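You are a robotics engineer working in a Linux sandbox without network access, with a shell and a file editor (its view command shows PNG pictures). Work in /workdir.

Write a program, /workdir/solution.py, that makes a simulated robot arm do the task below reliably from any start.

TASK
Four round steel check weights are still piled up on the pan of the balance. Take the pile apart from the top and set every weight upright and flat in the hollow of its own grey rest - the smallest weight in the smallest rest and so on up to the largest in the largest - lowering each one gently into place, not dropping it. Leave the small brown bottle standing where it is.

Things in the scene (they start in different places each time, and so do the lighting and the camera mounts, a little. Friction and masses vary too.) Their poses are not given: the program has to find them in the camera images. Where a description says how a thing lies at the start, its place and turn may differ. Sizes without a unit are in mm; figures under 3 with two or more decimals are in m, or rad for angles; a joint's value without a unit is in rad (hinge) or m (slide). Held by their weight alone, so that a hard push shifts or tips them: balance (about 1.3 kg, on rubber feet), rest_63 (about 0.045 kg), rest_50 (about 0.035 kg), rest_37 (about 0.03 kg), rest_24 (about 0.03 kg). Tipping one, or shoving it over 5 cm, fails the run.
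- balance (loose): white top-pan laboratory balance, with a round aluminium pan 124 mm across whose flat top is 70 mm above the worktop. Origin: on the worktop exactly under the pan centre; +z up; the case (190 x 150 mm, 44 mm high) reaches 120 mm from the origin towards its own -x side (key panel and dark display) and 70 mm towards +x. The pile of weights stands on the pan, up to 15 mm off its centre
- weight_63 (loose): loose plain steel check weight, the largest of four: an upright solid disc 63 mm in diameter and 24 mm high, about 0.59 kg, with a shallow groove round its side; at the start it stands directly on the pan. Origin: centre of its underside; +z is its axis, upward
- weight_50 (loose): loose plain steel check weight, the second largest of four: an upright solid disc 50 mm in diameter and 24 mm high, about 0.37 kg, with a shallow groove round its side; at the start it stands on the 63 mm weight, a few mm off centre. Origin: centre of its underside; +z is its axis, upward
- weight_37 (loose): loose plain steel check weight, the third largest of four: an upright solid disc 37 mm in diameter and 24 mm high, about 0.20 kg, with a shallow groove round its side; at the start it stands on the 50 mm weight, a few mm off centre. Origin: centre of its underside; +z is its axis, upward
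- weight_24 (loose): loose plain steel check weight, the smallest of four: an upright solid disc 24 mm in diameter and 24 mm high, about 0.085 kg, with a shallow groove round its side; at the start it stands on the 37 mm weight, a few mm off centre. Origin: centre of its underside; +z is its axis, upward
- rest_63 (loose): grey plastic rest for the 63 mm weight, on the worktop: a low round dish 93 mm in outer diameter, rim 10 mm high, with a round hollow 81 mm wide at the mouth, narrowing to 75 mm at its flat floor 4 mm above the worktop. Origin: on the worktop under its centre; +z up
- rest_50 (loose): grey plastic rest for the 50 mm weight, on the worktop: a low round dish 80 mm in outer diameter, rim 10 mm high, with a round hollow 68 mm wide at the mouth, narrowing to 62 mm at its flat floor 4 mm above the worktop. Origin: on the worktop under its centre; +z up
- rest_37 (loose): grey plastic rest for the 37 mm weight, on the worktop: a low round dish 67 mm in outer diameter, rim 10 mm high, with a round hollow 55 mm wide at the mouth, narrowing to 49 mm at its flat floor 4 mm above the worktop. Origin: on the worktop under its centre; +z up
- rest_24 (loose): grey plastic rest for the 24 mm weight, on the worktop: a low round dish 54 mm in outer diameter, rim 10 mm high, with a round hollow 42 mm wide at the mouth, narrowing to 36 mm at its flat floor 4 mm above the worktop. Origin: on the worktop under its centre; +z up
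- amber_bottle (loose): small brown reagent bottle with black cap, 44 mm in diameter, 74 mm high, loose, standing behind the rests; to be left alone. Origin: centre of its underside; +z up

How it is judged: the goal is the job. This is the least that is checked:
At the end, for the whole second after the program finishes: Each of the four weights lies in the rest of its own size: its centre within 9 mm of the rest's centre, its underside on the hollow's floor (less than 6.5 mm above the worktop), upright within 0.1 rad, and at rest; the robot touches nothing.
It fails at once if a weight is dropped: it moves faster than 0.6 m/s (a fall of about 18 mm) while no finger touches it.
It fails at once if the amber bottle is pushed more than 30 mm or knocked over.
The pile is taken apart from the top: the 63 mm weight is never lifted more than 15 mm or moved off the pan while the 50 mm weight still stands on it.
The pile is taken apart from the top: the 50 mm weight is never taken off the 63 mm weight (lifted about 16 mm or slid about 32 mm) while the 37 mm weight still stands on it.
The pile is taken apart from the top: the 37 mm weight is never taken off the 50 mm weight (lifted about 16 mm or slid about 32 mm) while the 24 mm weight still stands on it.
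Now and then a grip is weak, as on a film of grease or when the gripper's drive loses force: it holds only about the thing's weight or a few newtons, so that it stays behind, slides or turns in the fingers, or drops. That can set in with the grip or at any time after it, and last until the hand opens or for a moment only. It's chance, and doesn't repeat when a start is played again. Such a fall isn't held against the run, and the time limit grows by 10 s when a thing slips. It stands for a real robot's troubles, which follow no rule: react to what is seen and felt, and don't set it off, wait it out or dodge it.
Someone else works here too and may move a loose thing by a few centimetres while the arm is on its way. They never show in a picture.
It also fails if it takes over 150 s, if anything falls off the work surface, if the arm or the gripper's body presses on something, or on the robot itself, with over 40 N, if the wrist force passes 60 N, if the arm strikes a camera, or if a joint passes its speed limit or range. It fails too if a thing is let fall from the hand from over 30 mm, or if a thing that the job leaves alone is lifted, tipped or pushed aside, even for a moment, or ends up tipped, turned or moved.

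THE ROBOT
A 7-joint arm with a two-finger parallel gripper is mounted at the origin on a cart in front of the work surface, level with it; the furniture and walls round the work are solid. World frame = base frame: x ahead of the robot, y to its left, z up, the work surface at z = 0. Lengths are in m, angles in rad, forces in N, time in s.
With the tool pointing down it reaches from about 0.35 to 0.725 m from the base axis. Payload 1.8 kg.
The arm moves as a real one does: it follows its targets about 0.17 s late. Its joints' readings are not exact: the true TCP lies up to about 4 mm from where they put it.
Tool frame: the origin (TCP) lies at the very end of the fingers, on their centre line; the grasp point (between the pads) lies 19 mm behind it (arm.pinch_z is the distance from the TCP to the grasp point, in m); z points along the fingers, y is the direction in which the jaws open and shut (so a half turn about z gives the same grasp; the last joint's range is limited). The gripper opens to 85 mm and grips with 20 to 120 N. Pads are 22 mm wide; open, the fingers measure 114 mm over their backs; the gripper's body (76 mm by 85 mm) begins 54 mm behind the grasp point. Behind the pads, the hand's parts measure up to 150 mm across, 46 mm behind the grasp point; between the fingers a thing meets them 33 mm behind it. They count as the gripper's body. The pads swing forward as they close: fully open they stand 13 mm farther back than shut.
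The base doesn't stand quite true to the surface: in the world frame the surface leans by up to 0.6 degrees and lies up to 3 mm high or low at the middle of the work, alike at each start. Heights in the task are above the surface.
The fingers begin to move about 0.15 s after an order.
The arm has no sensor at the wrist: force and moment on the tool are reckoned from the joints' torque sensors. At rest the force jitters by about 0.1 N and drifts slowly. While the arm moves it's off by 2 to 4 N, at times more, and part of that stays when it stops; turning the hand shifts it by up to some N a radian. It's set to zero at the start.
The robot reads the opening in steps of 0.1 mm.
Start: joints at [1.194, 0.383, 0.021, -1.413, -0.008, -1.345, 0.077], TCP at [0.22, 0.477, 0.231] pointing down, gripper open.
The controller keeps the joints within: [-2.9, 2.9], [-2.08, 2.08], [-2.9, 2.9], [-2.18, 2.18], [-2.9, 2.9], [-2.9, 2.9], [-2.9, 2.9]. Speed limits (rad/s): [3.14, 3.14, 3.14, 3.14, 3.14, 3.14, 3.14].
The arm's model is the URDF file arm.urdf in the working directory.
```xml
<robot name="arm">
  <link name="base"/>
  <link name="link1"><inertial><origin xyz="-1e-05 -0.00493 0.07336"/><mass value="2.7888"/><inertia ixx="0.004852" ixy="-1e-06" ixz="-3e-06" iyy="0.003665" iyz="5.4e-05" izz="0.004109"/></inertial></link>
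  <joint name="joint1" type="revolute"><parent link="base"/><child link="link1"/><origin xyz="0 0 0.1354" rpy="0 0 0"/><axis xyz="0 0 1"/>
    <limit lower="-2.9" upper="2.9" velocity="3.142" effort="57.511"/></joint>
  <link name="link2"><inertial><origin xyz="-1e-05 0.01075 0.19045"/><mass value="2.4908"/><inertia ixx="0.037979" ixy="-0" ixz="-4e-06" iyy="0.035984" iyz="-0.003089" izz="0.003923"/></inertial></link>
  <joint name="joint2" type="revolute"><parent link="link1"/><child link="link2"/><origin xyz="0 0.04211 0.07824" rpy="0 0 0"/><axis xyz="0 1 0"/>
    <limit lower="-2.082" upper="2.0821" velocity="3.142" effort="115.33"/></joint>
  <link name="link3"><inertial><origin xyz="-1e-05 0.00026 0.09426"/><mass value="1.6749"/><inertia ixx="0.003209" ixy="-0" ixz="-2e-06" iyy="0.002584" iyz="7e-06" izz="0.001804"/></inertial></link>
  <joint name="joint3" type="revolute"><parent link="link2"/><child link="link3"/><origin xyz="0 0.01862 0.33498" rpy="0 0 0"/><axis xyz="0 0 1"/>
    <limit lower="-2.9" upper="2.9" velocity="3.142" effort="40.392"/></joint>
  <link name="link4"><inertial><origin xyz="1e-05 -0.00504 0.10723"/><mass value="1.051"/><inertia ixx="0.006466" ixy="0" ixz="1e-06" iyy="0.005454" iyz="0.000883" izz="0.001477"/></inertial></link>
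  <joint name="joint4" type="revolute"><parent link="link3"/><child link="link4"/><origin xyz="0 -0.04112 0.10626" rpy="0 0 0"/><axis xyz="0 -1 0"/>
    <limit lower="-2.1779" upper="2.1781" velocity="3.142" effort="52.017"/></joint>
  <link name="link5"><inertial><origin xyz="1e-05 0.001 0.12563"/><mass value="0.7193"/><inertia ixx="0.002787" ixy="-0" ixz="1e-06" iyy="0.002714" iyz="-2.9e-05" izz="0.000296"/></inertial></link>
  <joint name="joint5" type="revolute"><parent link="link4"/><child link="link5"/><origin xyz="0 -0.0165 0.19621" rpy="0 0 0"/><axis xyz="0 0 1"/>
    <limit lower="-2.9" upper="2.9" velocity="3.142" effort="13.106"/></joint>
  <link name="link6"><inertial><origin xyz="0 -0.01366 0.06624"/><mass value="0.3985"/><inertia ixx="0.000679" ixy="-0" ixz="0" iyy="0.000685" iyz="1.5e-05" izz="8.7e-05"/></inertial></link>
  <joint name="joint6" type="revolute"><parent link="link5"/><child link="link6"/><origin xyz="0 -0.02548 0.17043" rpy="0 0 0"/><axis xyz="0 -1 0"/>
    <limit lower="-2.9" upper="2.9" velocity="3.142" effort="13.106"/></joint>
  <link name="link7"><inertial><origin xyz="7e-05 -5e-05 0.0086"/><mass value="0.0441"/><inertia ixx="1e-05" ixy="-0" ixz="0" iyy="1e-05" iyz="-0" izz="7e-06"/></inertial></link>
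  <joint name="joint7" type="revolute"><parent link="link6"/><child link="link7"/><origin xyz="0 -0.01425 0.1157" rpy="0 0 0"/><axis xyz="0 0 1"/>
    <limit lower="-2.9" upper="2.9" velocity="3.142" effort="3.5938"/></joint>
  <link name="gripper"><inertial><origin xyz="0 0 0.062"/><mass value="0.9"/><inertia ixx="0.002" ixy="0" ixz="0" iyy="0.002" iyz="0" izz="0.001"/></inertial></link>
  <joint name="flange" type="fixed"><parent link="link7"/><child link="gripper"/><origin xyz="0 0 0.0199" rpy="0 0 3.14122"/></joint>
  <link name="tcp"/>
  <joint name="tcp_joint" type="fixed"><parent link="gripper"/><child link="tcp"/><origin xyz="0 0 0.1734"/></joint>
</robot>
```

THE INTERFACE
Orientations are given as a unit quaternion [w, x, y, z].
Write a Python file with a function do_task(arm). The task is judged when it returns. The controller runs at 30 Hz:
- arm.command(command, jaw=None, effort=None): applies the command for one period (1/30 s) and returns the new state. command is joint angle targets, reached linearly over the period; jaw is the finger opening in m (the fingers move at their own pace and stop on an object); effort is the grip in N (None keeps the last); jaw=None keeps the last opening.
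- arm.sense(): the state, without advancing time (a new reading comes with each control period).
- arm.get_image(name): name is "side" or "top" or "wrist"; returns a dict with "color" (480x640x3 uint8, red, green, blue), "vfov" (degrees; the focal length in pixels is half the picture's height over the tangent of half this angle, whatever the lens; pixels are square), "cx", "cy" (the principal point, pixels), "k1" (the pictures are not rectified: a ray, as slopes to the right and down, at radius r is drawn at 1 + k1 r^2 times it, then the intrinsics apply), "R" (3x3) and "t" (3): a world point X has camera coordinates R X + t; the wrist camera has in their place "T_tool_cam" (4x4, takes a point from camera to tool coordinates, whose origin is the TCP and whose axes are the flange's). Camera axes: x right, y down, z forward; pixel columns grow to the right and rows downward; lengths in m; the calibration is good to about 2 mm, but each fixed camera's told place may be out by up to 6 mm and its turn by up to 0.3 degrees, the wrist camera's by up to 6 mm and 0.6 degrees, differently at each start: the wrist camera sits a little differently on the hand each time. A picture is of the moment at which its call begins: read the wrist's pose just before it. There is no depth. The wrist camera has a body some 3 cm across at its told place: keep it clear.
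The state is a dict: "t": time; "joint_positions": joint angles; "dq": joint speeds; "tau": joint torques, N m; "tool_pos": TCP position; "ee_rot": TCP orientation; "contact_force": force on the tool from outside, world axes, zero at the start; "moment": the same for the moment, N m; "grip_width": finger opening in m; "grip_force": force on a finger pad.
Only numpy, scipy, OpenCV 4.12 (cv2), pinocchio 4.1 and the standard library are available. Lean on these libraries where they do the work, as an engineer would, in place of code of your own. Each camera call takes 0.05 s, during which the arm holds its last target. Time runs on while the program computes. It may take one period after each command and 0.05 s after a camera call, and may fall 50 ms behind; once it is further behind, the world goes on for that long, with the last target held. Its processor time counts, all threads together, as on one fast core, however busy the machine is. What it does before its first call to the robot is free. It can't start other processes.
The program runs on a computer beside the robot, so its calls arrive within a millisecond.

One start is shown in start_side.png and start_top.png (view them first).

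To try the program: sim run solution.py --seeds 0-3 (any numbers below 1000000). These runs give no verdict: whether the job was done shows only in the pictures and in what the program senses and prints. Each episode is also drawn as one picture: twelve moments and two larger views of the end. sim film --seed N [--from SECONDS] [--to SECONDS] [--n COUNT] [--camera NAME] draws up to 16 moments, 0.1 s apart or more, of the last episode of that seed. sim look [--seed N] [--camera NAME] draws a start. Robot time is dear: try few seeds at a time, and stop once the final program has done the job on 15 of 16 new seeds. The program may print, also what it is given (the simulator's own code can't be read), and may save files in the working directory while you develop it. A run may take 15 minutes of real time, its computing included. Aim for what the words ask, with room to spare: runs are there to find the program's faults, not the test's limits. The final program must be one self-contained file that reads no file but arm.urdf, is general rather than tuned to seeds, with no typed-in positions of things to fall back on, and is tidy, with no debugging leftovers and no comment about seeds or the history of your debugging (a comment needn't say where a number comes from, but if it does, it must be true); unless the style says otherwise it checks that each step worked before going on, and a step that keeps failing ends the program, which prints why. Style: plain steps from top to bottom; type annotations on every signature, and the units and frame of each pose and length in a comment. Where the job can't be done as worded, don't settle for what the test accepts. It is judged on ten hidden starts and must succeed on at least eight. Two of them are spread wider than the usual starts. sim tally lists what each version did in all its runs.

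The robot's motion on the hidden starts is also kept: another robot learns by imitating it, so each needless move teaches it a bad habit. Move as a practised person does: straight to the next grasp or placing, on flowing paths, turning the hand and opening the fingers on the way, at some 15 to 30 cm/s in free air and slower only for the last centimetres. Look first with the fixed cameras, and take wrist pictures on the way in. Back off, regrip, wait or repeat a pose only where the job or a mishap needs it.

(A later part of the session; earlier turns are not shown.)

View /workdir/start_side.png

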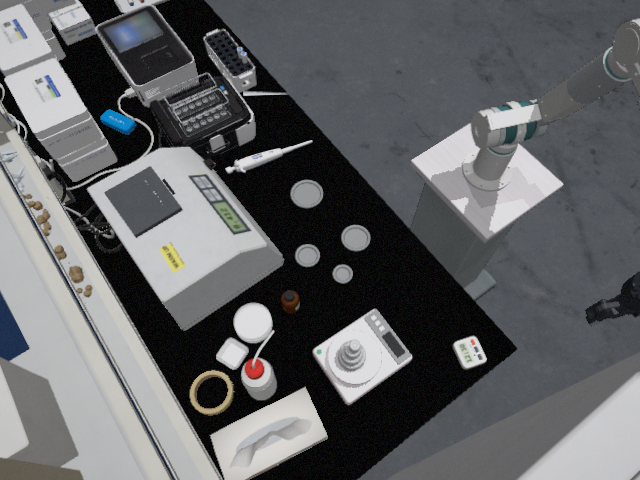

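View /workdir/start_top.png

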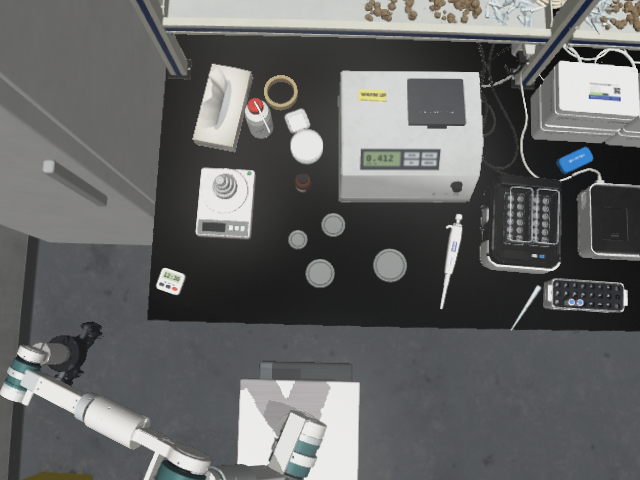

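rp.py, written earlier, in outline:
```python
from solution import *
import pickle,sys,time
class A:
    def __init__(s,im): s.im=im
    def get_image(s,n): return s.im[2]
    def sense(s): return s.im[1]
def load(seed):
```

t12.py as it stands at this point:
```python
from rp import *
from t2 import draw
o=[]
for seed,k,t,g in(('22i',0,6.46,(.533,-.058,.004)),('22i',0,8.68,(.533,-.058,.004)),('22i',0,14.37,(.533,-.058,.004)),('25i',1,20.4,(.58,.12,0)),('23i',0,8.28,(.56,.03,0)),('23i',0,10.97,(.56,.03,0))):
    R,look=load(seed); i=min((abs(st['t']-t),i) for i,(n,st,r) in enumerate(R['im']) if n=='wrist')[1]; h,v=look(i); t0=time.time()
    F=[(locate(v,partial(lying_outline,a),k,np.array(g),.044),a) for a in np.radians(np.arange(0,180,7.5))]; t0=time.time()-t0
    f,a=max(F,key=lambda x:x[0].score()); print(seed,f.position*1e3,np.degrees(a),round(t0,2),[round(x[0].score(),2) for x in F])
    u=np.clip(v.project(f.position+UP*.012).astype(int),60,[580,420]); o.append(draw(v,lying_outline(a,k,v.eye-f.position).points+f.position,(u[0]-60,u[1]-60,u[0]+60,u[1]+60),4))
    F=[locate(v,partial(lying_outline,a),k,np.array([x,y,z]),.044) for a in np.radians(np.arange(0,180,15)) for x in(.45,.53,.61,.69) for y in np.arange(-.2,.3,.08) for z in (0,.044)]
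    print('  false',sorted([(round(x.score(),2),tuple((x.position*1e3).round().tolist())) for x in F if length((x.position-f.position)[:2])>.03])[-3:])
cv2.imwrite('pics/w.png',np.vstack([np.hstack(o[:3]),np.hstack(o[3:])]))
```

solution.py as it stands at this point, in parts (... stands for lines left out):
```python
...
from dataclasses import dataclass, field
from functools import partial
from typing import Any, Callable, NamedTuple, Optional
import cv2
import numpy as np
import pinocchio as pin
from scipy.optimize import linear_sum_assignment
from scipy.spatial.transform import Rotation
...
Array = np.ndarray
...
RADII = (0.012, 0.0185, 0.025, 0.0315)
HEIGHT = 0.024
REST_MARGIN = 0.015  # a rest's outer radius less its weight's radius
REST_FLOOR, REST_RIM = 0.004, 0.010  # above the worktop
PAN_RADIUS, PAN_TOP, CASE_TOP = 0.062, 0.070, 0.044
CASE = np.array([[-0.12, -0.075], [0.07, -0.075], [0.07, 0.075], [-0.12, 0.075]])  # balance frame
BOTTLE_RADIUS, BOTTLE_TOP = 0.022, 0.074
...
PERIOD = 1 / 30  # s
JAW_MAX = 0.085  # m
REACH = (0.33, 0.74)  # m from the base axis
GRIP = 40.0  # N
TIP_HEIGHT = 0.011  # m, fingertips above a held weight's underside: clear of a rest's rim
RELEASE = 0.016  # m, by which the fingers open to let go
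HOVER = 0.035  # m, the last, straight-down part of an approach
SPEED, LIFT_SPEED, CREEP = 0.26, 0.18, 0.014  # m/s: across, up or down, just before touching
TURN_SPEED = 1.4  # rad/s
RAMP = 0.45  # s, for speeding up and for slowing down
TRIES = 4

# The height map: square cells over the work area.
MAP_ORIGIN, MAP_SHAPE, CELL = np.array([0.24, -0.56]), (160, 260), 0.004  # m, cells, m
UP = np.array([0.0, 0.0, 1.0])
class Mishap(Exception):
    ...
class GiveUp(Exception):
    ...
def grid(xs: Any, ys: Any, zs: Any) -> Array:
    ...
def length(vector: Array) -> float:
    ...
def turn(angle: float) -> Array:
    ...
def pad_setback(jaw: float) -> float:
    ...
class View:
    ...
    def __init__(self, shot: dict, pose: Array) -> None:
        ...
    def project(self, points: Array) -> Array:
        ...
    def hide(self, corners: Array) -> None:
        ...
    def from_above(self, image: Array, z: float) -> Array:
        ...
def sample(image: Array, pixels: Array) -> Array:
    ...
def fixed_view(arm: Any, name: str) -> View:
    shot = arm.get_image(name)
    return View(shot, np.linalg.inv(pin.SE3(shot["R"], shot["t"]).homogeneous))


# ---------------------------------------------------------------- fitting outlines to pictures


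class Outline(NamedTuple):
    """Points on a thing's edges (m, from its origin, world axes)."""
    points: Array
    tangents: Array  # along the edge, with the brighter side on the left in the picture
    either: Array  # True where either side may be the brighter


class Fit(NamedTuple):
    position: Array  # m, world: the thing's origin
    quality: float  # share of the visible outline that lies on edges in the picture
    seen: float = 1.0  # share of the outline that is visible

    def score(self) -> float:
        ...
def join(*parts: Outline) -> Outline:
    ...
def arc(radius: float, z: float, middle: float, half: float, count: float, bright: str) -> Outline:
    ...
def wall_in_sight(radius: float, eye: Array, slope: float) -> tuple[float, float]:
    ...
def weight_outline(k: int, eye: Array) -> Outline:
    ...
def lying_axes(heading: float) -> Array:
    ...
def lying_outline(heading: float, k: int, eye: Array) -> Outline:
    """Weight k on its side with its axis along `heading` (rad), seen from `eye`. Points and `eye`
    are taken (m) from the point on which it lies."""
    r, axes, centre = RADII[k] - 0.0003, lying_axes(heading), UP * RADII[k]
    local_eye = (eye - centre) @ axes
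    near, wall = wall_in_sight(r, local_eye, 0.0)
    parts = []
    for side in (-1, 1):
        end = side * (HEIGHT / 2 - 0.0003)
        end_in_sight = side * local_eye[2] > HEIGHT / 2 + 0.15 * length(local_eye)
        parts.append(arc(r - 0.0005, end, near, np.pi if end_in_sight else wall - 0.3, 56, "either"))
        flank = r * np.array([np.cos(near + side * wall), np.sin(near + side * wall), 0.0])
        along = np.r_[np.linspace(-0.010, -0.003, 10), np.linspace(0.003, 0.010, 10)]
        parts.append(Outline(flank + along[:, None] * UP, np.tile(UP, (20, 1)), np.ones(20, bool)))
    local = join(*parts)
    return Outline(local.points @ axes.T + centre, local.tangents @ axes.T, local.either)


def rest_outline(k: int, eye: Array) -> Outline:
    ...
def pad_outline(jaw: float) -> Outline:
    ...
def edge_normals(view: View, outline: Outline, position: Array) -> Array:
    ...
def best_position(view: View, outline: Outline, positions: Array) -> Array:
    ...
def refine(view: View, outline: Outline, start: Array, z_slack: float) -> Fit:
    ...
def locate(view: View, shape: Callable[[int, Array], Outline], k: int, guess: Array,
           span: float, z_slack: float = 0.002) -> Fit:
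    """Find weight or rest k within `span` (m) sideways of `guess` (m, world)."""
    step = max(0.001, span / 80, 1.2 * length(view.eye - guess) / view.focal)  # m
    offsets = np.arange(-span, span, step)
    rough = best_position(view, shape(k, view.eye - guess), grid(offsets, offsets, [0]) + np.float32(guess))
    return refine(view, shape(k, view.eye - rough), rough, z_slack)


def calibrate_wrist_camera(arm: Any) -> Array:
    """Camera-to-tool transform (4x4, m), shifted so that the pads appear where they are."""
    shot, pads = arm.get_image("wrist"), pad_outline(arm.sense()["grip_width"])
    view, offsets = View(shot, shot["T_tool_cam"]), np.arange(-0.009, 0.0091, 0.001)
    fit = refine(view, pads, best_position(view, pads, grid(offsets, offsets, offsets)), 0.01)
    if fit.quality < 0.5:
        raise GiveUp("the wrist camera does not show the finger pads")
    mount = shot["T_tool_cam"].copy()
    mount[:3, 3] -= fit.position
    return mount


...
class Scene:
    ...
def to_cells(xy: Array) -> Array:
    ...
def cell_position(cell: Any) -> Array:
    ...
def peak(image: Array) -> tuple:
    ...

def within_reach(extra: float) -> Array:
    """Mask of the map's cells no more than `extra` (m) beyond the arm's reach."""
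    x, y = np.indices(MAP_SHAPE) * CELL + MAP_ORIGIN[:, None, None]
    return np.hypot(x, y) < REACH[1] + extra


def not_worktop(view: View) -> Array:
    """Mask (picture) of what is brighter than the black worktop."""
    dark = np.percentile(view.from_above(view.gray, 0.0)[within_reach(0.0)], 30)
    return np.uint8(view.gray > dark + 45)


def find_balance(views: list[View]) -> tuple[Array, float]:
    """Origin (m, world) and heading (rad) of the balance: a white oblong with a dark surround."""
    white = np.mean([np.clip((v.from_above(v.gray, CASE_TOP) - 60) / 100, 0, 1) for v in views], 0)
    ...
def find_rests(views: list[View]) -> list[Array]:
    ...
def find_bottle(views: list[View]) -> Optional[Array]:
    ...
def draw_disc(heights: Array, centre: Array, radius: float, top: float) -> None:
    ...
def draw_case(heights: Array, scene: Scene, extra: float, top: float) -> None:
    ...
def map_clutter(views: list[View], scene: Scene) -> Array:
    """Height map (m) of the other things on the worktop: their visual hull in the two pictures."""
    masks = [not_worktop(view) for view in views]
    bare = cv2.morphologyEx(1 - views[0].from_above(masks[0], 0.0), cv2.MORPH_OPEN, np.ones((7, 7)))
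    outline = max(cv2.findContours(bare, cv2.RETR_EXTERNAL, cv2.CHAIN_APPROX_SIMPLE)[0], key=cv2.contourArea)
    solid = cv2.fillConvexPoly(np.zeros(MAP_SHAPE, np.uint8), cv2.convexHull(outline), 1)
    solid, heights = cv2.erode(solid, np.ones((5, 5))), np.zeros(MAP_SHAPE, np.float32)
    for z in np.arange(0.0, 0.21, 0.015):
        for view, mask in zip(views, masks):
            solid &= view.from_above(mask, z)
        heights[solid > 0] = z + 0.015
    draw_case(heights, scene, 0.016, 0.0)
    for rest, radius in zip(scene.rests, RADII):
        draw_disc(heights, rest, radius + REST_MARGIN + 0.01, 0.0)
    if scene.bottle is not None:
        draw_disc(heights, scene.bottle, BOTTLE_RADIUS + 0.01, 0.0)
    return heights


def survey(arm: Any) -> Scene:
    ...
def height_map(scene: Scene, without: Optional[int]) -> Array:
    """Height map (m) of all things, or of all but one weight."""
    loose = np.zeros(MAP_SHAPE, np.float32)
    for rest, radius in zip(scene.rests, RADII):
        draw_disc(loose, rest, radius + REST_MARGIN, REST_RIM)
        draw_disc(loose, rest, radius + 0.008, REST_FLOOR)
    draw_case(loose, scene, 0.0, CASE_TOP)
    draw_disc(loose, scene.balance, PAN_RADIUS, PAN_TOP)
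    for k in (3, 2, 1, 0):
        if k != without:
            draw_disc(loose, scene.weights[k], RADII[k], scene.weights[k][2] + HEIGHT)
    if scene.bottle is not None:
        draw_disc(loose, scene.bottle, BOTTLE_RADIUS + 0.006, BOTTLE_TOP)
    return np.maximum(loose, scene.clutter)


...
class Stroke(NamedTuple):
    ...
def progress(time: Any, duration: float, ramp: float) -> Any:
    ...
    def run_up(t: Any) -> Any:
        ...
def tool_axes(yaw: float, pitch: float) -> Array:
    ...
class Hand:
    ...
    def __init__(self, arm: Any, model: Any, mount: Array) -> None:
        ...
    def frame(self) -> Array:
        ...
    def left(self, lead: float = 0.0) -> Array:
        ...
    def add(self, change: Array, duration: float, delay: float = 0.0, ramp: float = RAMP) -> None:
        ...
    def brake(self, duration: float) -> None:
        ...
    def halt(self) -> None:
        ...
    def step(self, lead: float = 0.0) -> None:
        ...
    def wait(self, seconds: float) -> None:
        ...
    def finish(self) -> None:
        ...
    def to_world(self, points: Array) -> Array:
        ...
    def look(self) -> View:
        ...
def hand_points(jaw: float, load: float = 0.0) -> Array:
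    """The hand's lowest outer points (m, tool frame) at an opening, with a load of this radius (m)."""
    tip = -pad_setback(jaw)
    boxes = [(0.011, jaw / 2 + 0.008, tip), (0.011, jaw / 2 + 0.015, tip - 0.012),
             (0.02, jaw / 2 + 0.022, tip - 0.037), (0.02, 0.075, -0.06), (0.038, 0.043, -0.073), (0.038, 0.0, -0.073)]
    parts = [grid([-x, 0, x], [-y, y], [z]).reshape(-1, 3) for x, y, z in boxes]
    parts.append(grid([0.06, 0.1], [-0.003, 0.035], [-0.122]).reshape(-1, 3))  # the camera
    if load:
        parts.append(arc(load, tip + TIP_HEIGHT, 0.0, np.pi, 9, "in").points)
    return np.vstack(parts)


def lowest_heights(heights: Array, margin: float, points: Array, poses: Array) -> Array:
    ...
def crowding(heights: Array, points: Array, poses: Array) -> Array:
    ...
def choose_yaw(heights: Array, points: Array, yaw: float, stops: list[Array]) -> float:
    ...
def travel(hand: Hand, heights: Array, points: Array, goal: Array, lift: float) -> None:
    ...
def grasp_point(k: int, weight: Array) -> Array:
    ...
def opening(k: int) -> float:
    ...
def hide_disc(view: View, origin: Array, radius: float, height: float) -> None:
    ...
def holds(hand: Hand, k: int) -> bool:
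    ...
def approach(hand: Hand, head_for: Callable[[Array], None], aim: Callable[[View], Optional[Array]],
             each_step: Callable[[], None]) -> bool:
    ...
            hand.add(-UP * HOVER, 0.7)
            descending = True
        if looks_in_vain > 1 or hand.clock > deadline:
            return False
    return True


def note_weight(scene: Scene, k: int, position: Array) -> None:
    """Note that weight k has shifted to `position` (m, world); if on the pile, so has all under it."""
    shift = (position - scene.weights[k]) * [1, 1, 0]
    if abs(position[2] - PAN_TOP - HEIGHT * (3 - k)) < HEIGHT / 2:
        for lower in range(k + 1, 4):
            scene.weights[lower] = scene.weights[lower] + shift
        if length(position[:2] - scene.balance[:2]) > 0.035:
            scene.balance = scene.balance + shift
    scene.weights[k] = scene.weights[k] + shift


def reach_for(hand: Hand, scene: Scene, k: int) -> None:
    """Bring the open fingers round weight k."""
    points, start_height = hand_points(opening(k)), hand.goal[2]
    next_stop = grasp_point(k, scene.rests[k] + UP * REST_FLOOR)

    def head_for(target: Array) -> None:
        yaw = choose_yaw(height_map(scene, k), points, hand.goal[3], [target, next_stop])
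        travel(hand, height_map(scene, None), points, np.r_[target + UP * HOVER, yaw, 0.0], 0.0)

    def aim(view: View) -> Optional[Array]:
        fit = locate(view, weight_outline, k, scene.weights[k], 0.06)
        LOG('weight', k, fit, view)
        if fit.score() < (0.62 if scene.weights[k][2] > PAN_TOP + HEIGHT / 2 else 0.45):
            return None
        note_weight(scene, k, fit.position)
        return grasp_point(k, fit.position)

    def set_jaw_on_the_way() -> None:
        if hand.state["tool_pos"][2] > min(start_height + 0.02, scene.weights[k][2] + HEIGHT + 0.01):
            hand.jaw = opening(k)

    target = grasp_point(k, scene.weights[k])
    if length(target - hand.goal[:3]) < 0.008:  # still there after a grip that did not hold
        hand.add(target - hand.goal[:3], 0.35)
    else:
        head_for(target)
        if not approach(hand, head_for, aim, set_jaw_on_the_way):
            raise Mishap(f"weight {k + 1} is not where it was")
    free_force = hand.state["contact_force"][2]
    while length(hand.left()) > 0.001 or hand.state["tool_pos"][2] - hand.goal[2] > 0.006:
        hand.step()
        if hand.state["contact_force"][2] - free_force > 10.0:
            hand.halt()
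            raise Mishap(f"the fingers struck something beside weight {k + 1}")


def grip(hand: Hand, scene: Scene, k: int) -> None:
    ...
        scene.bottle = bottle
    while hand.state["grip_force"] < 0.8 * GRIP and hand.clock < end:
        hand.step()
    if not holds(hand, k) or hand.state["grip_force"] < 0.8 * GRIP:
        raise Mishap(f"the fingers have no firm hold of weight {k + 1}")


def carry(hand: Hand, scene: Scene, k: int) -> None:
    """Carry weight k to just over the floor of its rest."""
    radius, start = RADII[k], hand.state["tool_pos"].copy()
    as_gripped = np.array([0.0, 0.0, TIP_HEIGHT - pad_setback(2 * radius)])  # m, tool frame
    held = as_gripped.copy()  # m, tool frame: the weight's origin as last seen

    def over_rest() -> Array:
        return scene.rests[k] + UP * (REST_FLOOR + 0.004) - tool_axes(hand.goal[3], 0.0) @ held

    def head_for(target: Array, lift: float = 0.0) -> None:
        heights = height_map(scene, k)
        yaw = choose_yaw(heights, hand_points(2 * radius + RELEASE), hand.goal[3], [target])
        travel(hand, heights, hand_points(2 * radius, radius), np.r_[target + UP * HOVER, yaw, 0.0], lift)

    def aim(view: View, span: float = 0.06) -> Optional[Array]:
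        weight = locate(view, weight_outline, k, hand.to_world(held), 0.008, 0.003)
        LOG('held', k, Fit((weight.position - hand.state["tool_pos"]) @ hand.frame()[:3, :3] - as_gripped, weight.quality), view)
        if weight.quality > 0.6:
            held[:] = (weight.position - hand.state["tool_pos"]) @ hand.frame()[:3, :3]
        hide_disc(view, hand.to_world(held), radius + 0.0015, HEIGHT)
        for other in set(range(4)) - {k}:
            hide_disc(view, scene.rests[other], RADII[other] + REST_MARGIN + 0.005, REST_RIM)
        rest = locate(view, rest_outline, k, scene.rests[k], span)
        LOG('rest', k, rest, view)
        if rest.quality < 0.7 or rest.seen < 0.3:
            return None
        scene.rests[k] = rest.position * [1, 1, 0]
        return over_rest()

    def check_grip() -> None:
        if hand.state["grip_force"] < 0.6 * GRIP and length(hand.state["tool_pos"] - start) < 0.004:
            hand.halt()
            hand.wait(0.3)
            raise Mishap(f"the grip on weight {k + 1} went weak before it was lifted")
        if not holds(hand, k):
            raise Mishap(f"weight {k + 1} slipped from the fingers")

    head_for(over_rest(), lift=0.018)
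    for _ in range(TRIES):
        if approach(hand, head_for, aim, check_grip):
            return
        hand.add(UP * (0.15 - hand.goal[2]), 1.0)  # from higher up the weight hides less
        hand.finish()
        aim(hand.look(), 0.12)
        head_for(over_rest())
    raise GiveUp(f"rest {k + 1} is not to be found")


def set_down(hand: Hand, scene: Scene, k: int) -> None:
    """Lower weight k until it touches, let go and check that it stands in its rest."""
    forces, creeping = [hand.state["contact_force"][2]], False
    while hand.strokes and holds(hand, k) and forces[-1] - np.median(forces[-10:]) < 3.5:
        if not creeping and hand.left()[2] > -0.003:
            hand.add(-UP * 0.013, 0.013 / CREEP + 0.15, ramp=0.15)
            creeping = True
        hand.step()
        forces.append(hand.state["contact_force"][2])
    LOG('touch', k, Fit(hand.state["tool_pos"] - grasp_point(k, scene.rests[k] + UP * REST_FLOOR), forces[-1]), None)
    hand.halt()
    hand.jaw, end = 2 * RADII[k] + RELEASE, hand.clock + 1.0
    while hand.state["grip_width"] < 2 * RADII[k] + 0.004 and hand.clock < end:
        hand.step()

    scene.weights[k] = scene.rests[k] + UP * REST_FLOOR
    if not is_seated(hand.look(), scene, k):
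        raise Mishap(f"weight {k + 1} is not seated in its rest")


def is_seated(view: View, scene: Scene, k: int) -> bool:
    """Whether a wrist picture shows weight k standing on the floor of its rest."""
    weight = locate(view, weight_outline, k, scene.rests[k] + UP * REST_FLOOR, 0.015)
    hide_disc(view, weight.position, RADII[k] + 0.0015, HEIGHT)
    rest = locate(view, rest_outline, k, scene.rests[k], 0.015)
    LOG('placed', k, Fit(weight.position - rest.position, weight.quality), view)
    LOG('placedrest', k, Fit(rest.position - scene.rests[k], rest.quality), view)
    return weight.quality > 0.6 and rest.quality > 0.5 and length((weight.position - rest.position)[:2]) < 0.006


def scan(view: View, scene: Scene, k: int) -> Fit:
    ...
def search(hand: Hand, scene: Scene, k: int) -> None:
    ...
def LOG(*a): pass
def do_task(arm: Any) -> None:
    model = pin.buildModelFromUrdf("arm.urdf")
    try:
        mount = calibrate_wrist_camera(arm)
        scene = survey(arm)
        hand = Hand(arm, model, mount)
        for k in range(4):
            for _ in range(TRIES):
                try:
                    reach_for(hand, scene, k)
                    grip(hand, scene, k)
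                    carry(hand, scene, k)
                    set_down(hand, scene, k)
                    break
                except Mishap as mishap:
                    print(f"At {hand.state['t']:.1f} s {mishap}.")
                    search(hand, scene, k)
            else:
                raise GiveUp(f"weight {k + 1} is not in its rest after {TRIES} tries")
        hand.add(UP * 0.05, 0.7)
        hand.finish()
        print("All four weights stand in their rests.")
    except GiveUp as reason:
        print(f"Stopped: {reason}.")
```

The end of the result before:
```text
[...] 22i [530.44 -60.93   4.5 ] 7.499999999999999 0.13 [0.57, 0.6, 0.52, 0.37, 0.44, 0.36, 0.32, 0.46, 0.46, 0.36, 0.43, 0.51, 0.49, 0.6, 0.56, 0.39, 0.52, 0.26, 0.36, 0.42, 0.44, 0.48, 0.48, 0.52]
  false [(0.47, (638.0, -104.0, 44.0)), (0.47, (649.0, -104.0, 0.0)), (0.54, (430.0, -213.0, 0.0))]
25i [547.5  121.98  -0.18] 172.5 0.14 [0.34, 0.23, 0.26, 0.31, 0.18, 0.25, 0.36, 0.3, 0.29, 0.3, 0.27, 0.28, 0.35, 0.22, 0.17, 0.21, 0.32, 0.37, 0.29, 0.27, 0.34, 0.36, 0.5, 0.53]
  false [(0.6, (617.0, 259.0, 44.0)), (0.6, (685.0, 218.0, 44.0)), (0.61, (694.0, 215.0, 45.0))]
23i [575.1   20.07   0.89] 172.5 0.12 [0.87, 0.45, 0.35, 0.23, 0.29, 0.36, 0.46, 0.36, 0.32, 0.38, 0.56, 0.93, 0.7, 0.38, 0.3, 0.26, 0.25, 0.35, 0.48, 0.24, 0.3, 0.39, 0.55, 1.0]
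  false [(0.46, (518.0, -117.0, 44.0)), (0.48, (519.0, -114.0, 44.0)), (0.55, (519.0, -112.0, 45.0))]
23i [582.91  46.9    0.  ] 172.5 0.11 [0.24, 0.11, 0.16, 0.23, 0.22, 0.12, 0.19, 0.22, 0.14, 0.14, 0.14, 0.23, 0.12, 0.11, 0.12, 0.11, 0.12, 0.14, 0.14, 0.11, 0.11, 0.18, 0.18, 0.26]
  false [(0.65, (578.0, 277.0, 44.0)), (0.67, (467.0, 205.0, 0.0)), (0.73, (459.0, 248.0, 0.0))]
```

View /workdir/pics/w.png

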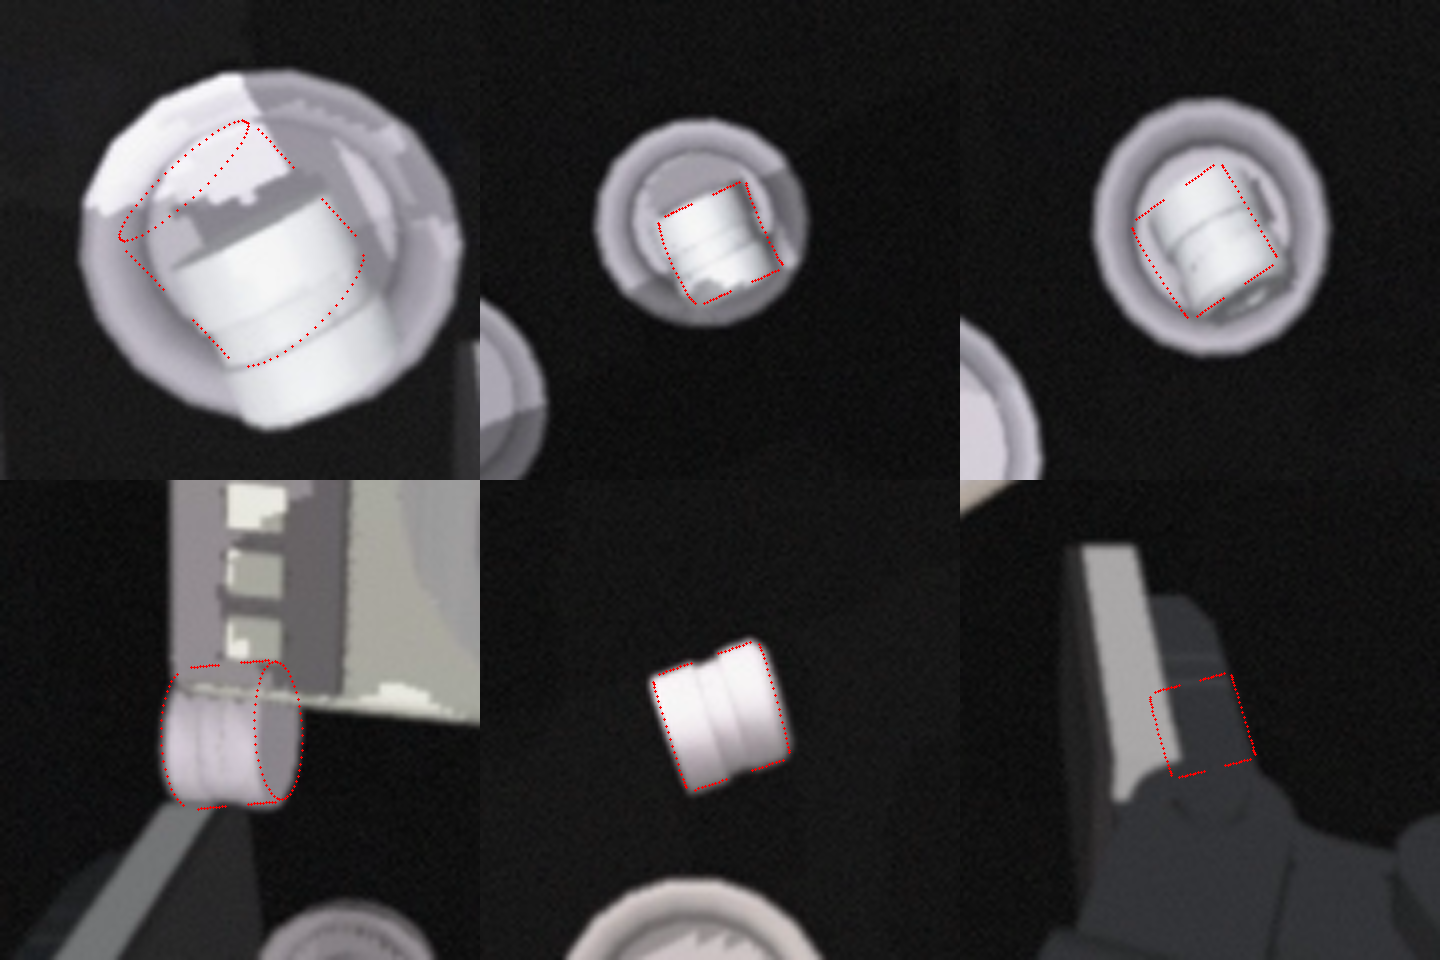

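```bash
cd /workdir; sed -i 's/^    local = join(\*parts)/    for g in GR: parts.append(arc(r - 0.0005, g, near, wall - 0.5, 56, "either"))\n&/' solution.py; cat > t12.py <<'E'
from rp import *
import solution
C=(('22i',0,8.68,(.533,-.058,.004),90),('22i',0,14.37,(.533,-.058,.004),90),('25i',1,20.4,(.55,.12,0),172),('23i',0,8.28,(.56,.03,0),172),('23i',0,5.89,(.57,.02,0),172))
V=[]
for seed,k,t,g,a0 in C+(('23i',0,10.97,0,0),):
    R,look=load(seed); i=min((abs(st['t']-t),i) for i,(n,st,r) in enumerate(R['im']) if n=='wrist')[1]; V.append(look(i)[1])
for GR in ([],[0],[-.001,.001],[-.0015,.0015],[-.0025,.0025],[-.0025,0,.0025]):
  solution.GR=GR; o=[]
  for v,(seed,k,t,g,a0) in zip(V,C):
    A=np.arange(0,180,7.5); S=np.array([locate(v,partial(lying_outline,a),k,np.array(g),.025,.003).score() for a in np.radians(A)]); near=abs((A-a0+90)%180-90)<16
    o.append(f'{S[near].max():.2f}/{S[~near].max():.2f}')
  F=[locate(V[-1],partial(lying_outline,a),0,np.array([x,y,.044]),.044).score() for a in np.radians(np.arange(0,180,7.5)) for x in(.46,.54,.62) for y in (.2,.28)]
  print(GR,o,round(max(F),2))
E
python3 t12.py
```

```text
[] ['0.64/0.83', '0.60/0.62', '0.51/0.42', '1.00/0.92', '0.46/0.38'] 0.63
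[0] ['0.57/0.68', '0.49/0.49', '0.46/0.37', '0.82/0.76', '0.38/0.39'] 0.57
[-0.001, 0.001] ['0.54/0.47', '0.51/0.51', '0.44/0.33', '0.77/0.65', '0.36/0.33'] 0.53
[-0.0015, 0.0015] ['0.51/0.52', '0.57/0.55', '0.43/0.33', '0.74/0.68', '0.38/0.34'] 0.53
[-0.0025, 0.0025] ['0.55/0.43', '0.56/0.56', '0.45/0.34', '0.78/0.76', '0.45/0.35'] 0.47
[-0.0025, 0, 0.0025] ['0.49/0.46', '0.52/0.53', '0.40/0.37', '0.67/0.66', '0.39/0.33'] 0.47
```

```bash
cd /workdir; sed -i '/for g in GR: /d' solution.py; python3 - <<'E'
s=open('solution.py').read()
def rep(a,b):
    global s
    assert s.count(a)==1,a
    s=s.replace(a,b)
def between(a,b,new):
    global s
    i,j=s.index(a),s.index(b); s=s[:i]+new+s[j:]
rep('''    seen: float = 1.0  # share of the outline that is visible
''','''    seen: float = 1.0  # share of the outline that is visible
    heading: Optional[float] = None  # rad: of the axis, if it is a weight that lies on its side
''')
rep('''def calibrate_wrist''','''def groove_contrast(view: View, k: int, fit: Fit) -> float:
    """How plainly a groove runs round the middle of weight k if it lies as `fit` says."""
    axes = lying_axes(fit.heading)
    near = wall_in_sight(RADII[k], (view.eye - fit.position - UP * RADII[k]) @ axes, 0.0)[0]
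    arcs = np.array([arc(RADII[k], z, near, 0.6, 100, "in").points for z in np.linspace(-0.005, 0.005, 11)])
    shades = sample(view.gray, view.project(arcs @ axes.T + fit.position + UP * RADII[k]))
    return float(abs(np.median(np.diff(shades, 2, axis=0), axis=1)).sum())


def locate_lying(view: View, k: int, guess: Array, span: float, spacing: float) -> Fit:
    """Find weight k on its side within `span` (m) of `guess` (m, world), trying a heading every
    `spacing` (rad)."""
    def fit_at(heading: float, position: Array, reach: float) -> Fit:
        return locate(view, partial(lying_outline, heading), k, position, reach, 0.003)._replace(heading=heading)

    best = max((fit_at(heading, guess, span) for heading in np.arange(0, np.pi, spacing)), key=Fit.score)
    if abs(2 * RADII[k] - HEIGHT) < 0.004:  # a square outline: only the groove shows the axis
        crosswise = fit_at(best.heading + np.pi / 2, best.position, 0.004)._replace(quality=best.quality)
        best = max(best, crosswise, key=partial(groove_contrast, view, k))
    return best


def shows_mark(view: View, face: Array, axes: Array) -> bool:
    """Whether the small ring that marks a weight's top shows on the face centred at `face` (m,
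    world), whose plane is spanned by the first two of `axes`."""
    rings = np.vstack([arc(radius, 0.0, 0.0, np.pi, 32, "in").points for radius in (0.0036, 0.0048, 0.006)])
    offsets = np.arange(-0.003, 0.0031, 0.0003)
    points = (grid(offsets, offsets, [0]).reshape(-1, 1, 3) + rings) @ axes.T + face
    inner, ring, outer = np.split(np.log(sample(view.gray, view.project(points)) + 10), 3, axis=1)
    return bool(np.median(np.minimum(inner, outer) - ring, axis=1).max() > 0.005)


def calibrate_wrist''')
rep("    loose = np.zeros(MAP_SHAPE, np.float32)","    loose = np.full(MAP_SHAPE, -1, np.float32)")
rep('''    solid, heights = cv2.erode(solid, np.ones((5, 5))), np.zeros(MAP_SHAPE, np.float32)
''','''    solid = cv2.erode(solid, np.ones((5, 5)))
    heights = np.float32(solid) - 1
''')
rep('''their visual hull in the two pictures."""''','''their visual hull in the two pictures.
    Beyond the worktop's edge it is -1."""''')
rep("(0.038, 0.0, -0.073)]","(0.038, 0.0, -0.073), (0.045, 0.045, -0.17), (0.055, 0.055, -0.3)]")
rep("[0.06, 0.1], [-0.003, 0.035], [-0.122]","[0.06, 0.1], [-0.003, 0.035], [-0.124]")

rep('''def reach_for(hand: Hand, scene: Scene, k: int) -> None:
    """Bring the open fingers round weight k."""
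    points, start_height = hand_points(opening(k)), hand.goal[2]
''','''def reach_for(hand: Hand, scene: Scene, k: int) -> bool:
    """Bring the open fingers round weight k, which stands. Returns whether it is right side up."""
    points, start_height = hand_points(opening(k)), hand.goal[2]
    marks = [on_pile(scene, k)]
''')
rep("(0.62 if scene.weights[k][2] > PAN_TOP + HEIGHT / 2 else 0.45)","(0.62 if on_pile(scene, k) else 0.42)")
rep("fit = locate(view, weight_outline, k, scene.weights[k], 0.06)","fit = locate(view, weight_outline, k, scene.weights[k], 0.06 if on_pile(scene, k) else 0.02)")
rep('''        note_weight(scene, k, fit.position)
''','''        marks.append(any(marks) or shows_mark(view, fit.position + UP * HEIGHT, np.eye(3)))
        note_weight(scene, k, fit.position)
''')
rep('''        hand.add(target - hand.goal[:3], 0.35)
''','''        hand.add(target - hand.goal[:3], 0.35)
        marks.append(any(marks) or shows_mark(hand.look(), scene.weights[k] + UP * HEIGHT, np.eye(3)))
''')
between('''    free_force = hand.state["contact_force"][2]''','def grip(','''    settle_round(hand, k)
    return any(marks)


def settle_round(hand: Hand, k: int) -> None:
    """Let the descent round weight k run out, stopping if the fingers meet anything."""
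    free_force = hand.state["contact_force"][2]
    while length(hand.left()) > 0.001 or hand.state["tool_pos"][2] - hand.goal[2] > 0.006:
        hand.step()
        if hand.state["contact_force"][2] - free_force > 10.0:
            hand.halt()
            raise Mishap(f"the fingers struck something at weight {k + 1}")


''')
between('def grip(','def carry(','''def glance_round(arm: Any, scene: Scene, k: int) -> None:
    """Look with the fixed cameras whether rest k or the bottle has been moved."""
    views = [fixed_view(arm, "top"), fixed_view(arm, "side")]
    fits = [locate(view, rest_outline, k, scene.rests[k], 0.07) for view in views]
    if any(fit.score() > 0.75 for fit in fits):
        scene.rests[k] = np.mean([fit.position for fit in fits if fit.score() > 0.75], 0) * [1, 1, 0]
    bottle = find_bottle(views)
    if bottle is not None and (scene.bottle is None or length(bottle - scene.bottle) > 0.016):
        LOG('bottle', 0, Fit(bottle, 0), None)
        scene.bottle = bottle


def grip(hand: Hand, k: int, meanwhile: Optional[Callable[[], None]] = None) -> None:
    """Close the fingers on weight k."""
    hand.jaw, end = 0.0, hand.clock + 1.0
    hand.step()
    if meanwhile:
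        meanwhile()
    while hand.state["grip_force"] < 0.8 * GRIP and hand.clock < end:
        hand.step()
    if not holds(hand, k) or hand.state["grip_force"] < 0.8 * GRIP:
        raise Mishap(f"the fingers have no firm hold of weight {k + 1}")


def check_grip(hand: Hand, k: int, gripped_at: Array) -> None:
    """Raise if weight k is lost, or if the grip fails while the TCP is still at `gripped_at` (m)."""
    if hand.state["grip_force"] < 0.6 * GRIP and length(hand.state["tool_pos"] - gripped_at) < 0.004:
        hand.halt()
        hand.wait(0.3)
        raise Mishap(f"the grip on weight {k + 1} went weak before it was lifted")
    if not holds(hand, k):
        raise Mishap(f"weight {k + 1} slipped from the fingers")


''')
between('    def check_grip() -> None:','    head_for(over_rest(), lift','')
rep("approach(hand, head_for, aim, check_grip)","approach(hand, head_for, aim, partial(check_grip, hand, k, start))")
between('def set_down(','def is_seated','''def lower_to_touch(hand: Hand, depth: float) -> bool:
    """Let a running descent end in a creep of up to `depth` (m). Returns whether it met something."""
    forces, creeping = [hand.state["contact_force"][2]], False
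    while hand.strokes or not creeping:
        if not creeping and hand.left()[2] > -0.003:
            hand.add(-UP * depth, depth / CREEP + 0.15, ramp=0.15)
            creeping = True
        hand.step()
        forces.append(hand.state["contact_force"][2])
        if forces[-1] - np.median(forces[-10:]) > 3.5:
            hand.halt()
            return True
    return False


def set_down(hand: Hand, k: int) -> None:
    """Lower weight k until it touches, and let go."""
    if not lower_to_touch(hand, 0.013) and holds(hand, k):
        lower_to_touch(hand, 0.005)
    hand.jaw, end = 2 * RADII[k] + RELEASE, hand.clock + 1.0
    while hand.state["grip_width"] < 2 * RADII[k] + 0.004 and hand.clock < end:
        hand.step()


''')
between('def scan(','def LOG(','''# ---------------------------------------------------------------- when a weight has fallen


def scan(view: View, scene: Scene, k: int) -> list[Fit]:
    """Places in a wrist picture where weight k may stand or lie, the likeliest first."""
    for placed in range(k):
        hide_disc(view, scene.rests[placed], RADII[placed] + 0.004, REST_FLOOR + HEIGHT)
    support, tile = height_map(scene, k), 20  # m, cells
    bright = not_worktop(view, 20) * view.free
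    guesses = []
    for z in [0.0, REST_FLOOR, CASE_TOP, PAN_TOP] + [weight[2] + HEIGHT for weight in scene.weights[k + 1:]]:
        level = (support > z - 0.001) & (support < z + (0.001 if z else REST_RIM + 0.001))
        level = cv2.dilate(np.uint8(level), np.ones((5, 5))) & within_reach(0.0)
        room = level & cv2.erode(view.from_above(bright, z + HEIGHT), np.ones((3, 3)))
        guesses += [(cell_position((corner + 0.5) * tile) + UP * z, level)
                    for corner in np.unique(np.argwhere(room) // tile, axis=0)]
    fits = []
    for finder in (partial(locate, view, weight_outline, k), partial(locate_lying, view, k, spacing=0.2)):
        for guess, level in guesses:
            fit = finder(guess, 0.55 * tile * CELL)
            if fit.score() > 0.45 and level[tuple(np.clip(to_cells(fit.position[:2]), 0, np.array(MAP_SHAPE) - 1))]:
                fits.append(fit)
        if any(fit.score() > 0.8 for fit in fits):
            break
    fits.sort(key=Fit.score, reverse=True)
    return [fit for i, fit in enumerate(fits)
            if all(length((fit.position - other.position)[:2]) > 0.02 for other in fits[:i])]


def look_from_above(hand: Hand, scene: Scene, k: int, spot: Array, height: float) -> View:
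    """A wrist picture with the camera nearly over `spot` (m, world) and the TCP at `height` (m)."""
    heights, points = height_map(scene, None), hand_points(hand.jaw)
    xy = spot[:2] - turn(hand.goal[3]) @ (0.7 * hand.mount[:2, 3] * [1, -1])
    xy *= np.clip(length(xy), REACH[0] + 0.03, REACH[1] - 0.03) / length(xy)
    pose = np.r_[xy, height, hand.goal[3], 0.0]
    pose[2] = max(height, lowest_heights(heights, 0.016, points, pose[None])[0] + 0.015)
    travel(hand, heights, points, pose, 0.02 * (hand.goal[2] < pose[2]))
    hand.finish()
    hand.wait(0.2)
    return hand.look()


def search(hand: Hand, scene: Scene, k: int) -> Fit:
    """Find weight k after a mishap: where it last stood, or else from above where it fell."""
    fell_at = hand.state["tool_pos"]
    hand.brake(0.25)
    hand.jaw = opening(k)
    hand.wait(0.5)
    view = hand.look()
    for place in (scene.weights[k], scene.rests[k] + UP * REST_FLOOR):
        fit = locate(view, weight_outline, k, place, 0.02)
        if fit.score() > 0.72:
            return fit
    for spot in (fell_at, scene.weights[k], *scene.rests):
        view = look_from_above(hand, scene, k, spot, 0.18)
        for hint in scan(view, scene, k)[:2]:
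            LOG('hint', k, Fit(hint.position, hint.score()), None)
            if hint.heading is None and hint.score() > 0.8:
                return hint
            view = look_from_above(hand, scene, k, hint.position, hint.position[2] + 0.11)
            fit = max(locate(view, weight_outline, k, hint.position, 0.02, 0.003),
                      locate_lying(view, k, hint.position, 0.02, 0.06), key=Fit.score)
            LOG(f'found {fit.heading}', k, Fit(fit.position, fit.score()), None)
            if fit.score() > 0.6:
                return fit
    raise GiveUp(f"weight {k + 1} is not to be found")


def pose_round(k: int, centre: Array, yaw: float, pitch: float, past: float) -> Array:
    """Hand pose with the fingertips `past` (m) beyond the centre (m, world) of weight k."""
    return np.r_[centre + tool_axes(yaw, pitch)[:, 2] * (past - pad_setback(2 * RADII[k])), yaw, pitch]


def reach_for_lying(hand: Hand, scene: Scene, k: int, heading: float) -> None:
    """Bring the open fingers down on the flanks of weight k, its axis lying along `heading` (rad)."""
    heights, points = height_map(scene, k), hand_points(opening(k))
    yaws = heading + np.pi * np.arange(-2, 3)
    poses = np.array([pose_round(k, scene.weights[k] + UP * RADII[k], yaw, 0.0, 0.004) for yaw in yaws])
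    pose = poses[np.argmin(crowding(heights, points, poses) + abs(yaws - hand.goal[3]))]
    clearance = RADII[k] + 0.02  # m
    travel(hand, heights, points, pose + np.r_[UP * clearance, 0, 0], 0.0)
    hand.finish()
    hand.add(-UP * clearance, 0.9)
    settle_round(hand, k)


def clear_spot(hand: Hand, scene: Scene, k: int) -> tuple[Array, float]:
    """A point on the bare worktop (m, world) and a heading (rad) with room to lean the hand."""
    heights, size = height_map(scene, k), 2 * round((RADII[k] + 0.02) / CELL) + 1
    bare = cv2.erode(np.uint8(heights == 0), np.ones((size, size)))
    spots = [cell_position(5 * cell) for cell in np.argwhere(bare[::5, ::5])]
    poses = np.array([np.r_[spot + UP * 0.012, np.arctan2(spot[1], spot[0]) + swing, 0.0] for spot in spots
                      if 0.4 < length(spot) < 0.62 for swing in (-2.0, -1.6, -1.2, 1.2, 1.6, 2.0)])
    if not len(poses):
        raise GiveUp(f"there is no room to stand weight {k + 1} up")
    cost = sum(crowding(heights, hand_points(opening(k)), poses + [0, 0, 0, 0, pitch]) for pitch in (0.0, *LEANS))
    cost += 5 * np.linalg.norm(poses[:, :2] - hand.goal[:2], axis=1) + 0.5 * abs(poses[:, 3] - hand.goal[3])
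    return poses[cost.argmin(), :3] * [1, 1, 0], float(poses[cost.argmin(), 3])


def quarter_turn(hand: Hand, k: int, spot: Array, lying: bool, forwards: bool) -> None:
    """Tip weight k, at `spot` (m, world) between the open fingers, by a right angle: grip it with
    the hand leaning one way and set it down leaning the other. `forwards` raises the camera's side."""
    before, after = (RADII[k], HEIGHT / 2) if lying else (HEIGHT / 2, RADII[k])  # m, of its centre
    first, second = LEANS if forwards else LEANS[::-1]
    yaw, aloft = hand.goal[3], np.hypot(before, after) + 0.01

    def swing(height: float, pitch: float) -> None:
        goal = pose_round(k, spot + UP * height, yaw, pitch, 0.002)
        hand.add(goal - hand.goal, abs(pitch - hand.goal[4]) / LEAN_SPEED + RAMP)

    hand.jaw = opening(k)
    swing(before + 0.008, first)
    hand.finish()
    hand.wait(0.2)
    if lower_to_touch(hand, 0.008):
        hand.add(UP * 0.002, 0.2)
    grip(hand, k)
    start = hand.state["tool_pos"]
    hand.add(UP * (aloft - before), 0.6)
    hand.wait(0.25)
    swing(aloft, second)
    while hand.strokes:
        hand.step()
        check_grip(hand, k, start)
    hand.add(UP * (after + 0.006 - aloft), 0.6)
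    set_down(hand, k)


def stand_up(hand: Hand, scene: Scene, k: int, lying: bool) -> None:
    """Take the gripped weight k, which is on its side or upside down, to a clear spot and right it."""
    start, (spot, yaw) = hand.state["tool_pos"], clear_spot(hand, scene, k)
    above = start[2] - scene.weights[k][2]  # m, the TCP over the weight's lowest point
    travel(hand, height_map(scene, k), np.vstack([hand_points(2 * RADII[k]), hand_points(2 * RADII[k], RADII[k]) + UP * (above - TIP_HEIGHT)]),
           np.r_[spot + UP * (above + HOVER), yaw, 0.0], 0.018)
    while hand.strokes:
        hand.step()
        check_grip(hand, k, start)
    hand.add(-UP * (HOVER - 0.006), 0.7)
    scene.weights[k] = spot
    set_down(hand, k)
    floor = hand.state["tool_pos"][2] - above

    hand.jaw = opening(k)
    hand.wait(0.3)
    view = hand.look()
    fit = locate(view, partial(lying_outline, yaw) if lying else weight_outline, k, spot + UP * floor, 0.012, 0.003)
    LOG('spot', k, Fit(fit.position - spot - UP * floor, fit.quality), None)
    if fit.quality < 0.45:
        raise Mishap(f"weight {k + 1} did not stay as it was set down")
    spot = fit.position
    if lying:
        axes = lying_axes(yaw)
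        top_is_near = shows_mark(view, spot + UP * RADII[k] + axes[:, 2] * HEIGHT / 2, axes)
        LOG(f'near {top_is_near}', k, Fit(spot, 0), None)
        quarter_turn(hand, k, spot, True, top_is_near)
    else:
        quarter_turn(hand, k, spot, False, True)
        quarter_turn(hand, k, spot, True, True)
    scene.weights[k] = spot
    hand.add(UP * 0.05, 0.7)
    hand.add(np.r_[0, 0, 0, 0, -hand.goal[4]], abs(hand.goal[4]) / LEAN_SPEED + RAMP, 0.2)
    hand.finish()


# ---------------------------------------------------------------- the job


def put_away(hand: Hand, scene: Scene, k: int) -> None:
    """Bring weight k into its rest, starting over from wherever a mishap leaves it."""
    heading = None  # rad: of the weight's axis, while it lies on its side
    for _ in range(TRIES + 2):
        try:
            if heading is not None:
                reach_for_lying(hand, scene, k, heading)
                grip(hand, k)
                stand_up(hand, scene, k, lying=True)
                heading = None
            if not reach_for(hand, scene, k):
                grip(hand, k)
                stand_up(hand, scene, k, lying=False)
                if not reach_for(hand, scene, k):
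                    raise Mishap(f"weight {k + 1} is still upside down")
            grip(hand, k, meanwhile=partial(glance_round, hand.arm, scene, k))
            carry(hand, scene, k)
            set_down(hand, k)
            LOG('touch', k, Fit(hand.state["tool_pos"] - grasp_point(k, scene.rests[k] + UP * REST_FLOOR), 0), None)
            scene.weights[k] = scene.rests[k] + UP * REST_FLOOR
            if is_seated(hand.look(), scene, k):
                return
            raise Mishap(f"weight {k + 1} is not seated in its rest")
        except Mishap as mishap:
            print(f"At {hand.state['t']:.1f} s {mishap}.")
            found = search(hand, scene, k)
            LOG(f'search {found.heading}', k, Fit(found.position, found.score()), None)
            scene.weights[k], heading = found.position, found.heading
    raise GiveUp(f"weight {k + 1} is not in its rest after {TRIES + 2} tries")


''')
between('''            for _ in range(TRIES):
                try:''','''        hand.add(UP * 0.05, 0.7)
        hand.finish()
        print''','''            put_away(hand, scene, k)
''')
rep('''def not_worktop(view: View) -> Array:
    """Mask (picture) of what is brighter than the black worktop."""
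    dark = np.percentile(view.from_above(view.gray, 0.0)[within_reach(0.0)], 30)
    return np.uint8(view.gray > dark + 45)''','''def not_worktop(view: View, contrast: float = 45) -> Array:
    """Mask (picture) of what is brighter than the black worktop by `contrast` grey levels."""
    in_sight = within_reach(0.0) & (view.from_above(view.free, 0.0) > 0)
    return np.uint8(view.gray > np.percentile(view.from_above(view.gray, 0.0)[in_sight], 30) + contrast)''')
rep('''def note_weight(''','''def on_pile(scene: Scene, k: int) -> bool:
    """Whether weight k is at the height at which it started."""
    return bool(abs(scene.weights[k][2] - PAN_TOP - HEIGHT * (3 - k)) < HEIGHT / 2)


def note_weight(''')
rep("    if abs(position[2] - PAN_TOP - HEIGHT * (3 - k)) < HEIGHT / 2:","    if on_pile(scene, k):")
rep("TURN_SPEED = 1.4  # rad/s","TURN_SPEED, LEAN_SPEED = 1.4, 0.9  # rad/s: about the vertical, about the jaw axis\nLEANS = (np.radians(-40), np.radians(50))  # pitches a right angle apart; the camera clears the worktop")
open('solution.py','w').write(s)
E
cat > t13.py <<'E'
from rp import *
class B:
    def __init__(s,R): s.d={n:r for n,st,r in R['im'][1:3]}
    def get_image(s,n): return s.d[n]
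for seed,k,t in (('22i',0,8.68),('22i',0,14.37),('25i',1,20.4),('25i',1,18.02),('23i',0,8.28),('23i',0,10.97)):
    R,look=load(seed); i=min((abs(st['t']-t),i) for i,(n,st,r) in enumerate(R['im']) if n=='wrist')[1]; h,v=look(i); sc=survey(B(R)); t0=time.time()
    F=scan(v,sc,k); print(seed,round(time.time()-t0,1),[(f.position*1e3,round(f.score(),2),f.heading and round(np.degrees(f.heading))) for f in F[:3]])
    t0=time.time();print(clear_spot(h,sc,k),time.time()-t0)
E
python3 t13.py
```

```text
22i 2.3 [(array([536.4, -62. ,   5.4]), 0.85, 90), (array([ 427.7, -306.6,   -0.3]), 0.51, 149)]
(array([ 0.5, -0.1,  0. ]), 1.3370052683190805) 0.04666471481323242
22i 3.3 [(array([529.5, -61.5,   0.7]), 0.61, 103), (array([ 428. , -209.7,    4.1]), 0.54, 101), (array([301.3, -33.2,  -0.3]), 0.49, np.float64(0.0))]
(array([ 0.5, -0.1,  0. ]), 1.3370052683190805) 0.04651999473571777
25i 4.3 [(array([617.3, 260.2,  44. ]), 0.7, 69), (array([688.1, 219.8,  71. ]), 0.66, 172), (array([591.7, 187.9,  44.8]), 0.57, 69)]
(array([0.5, 0.2, 0. ]), 1.5347368373168144) 0.04175829887390137
25i 2.8 [(array([ 510.5, -271.9,    0.3]), 0.54, 23), (array([545.4, 122.2,   0.3]), 0.54, 160), (array([544.4,  41. ,   3.6]), 0.53, None)]
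(array([0.4, 0. , 0. ]), 1.2906598872007449) 0.03825116157531738
23i 2.9 [(array([575.2,  20. ,   1.7]), 0.99, 172), (array([570.7,  -2. ,   4. ]), 0.56, 250), (array([ 623.4, -158.5,    0.1]), 0.45, np.float64(0.0))]
(array([ 0.5, -0.2,  0. ]), 1.2052088803002383) 0.04127192497253418
23i 6.7 [(array([456.2, 247.3,   1.1]), 0.74, 193), (array([464.1, 203. ,   0.8]), 0.69, 193), (array([583.5, 196.6,  94.5]), 0.61, np.float64(0.0))]
(array([0.3, 0.2, 0. ]), 1.7743048301747018) 0.04290342330932617
```

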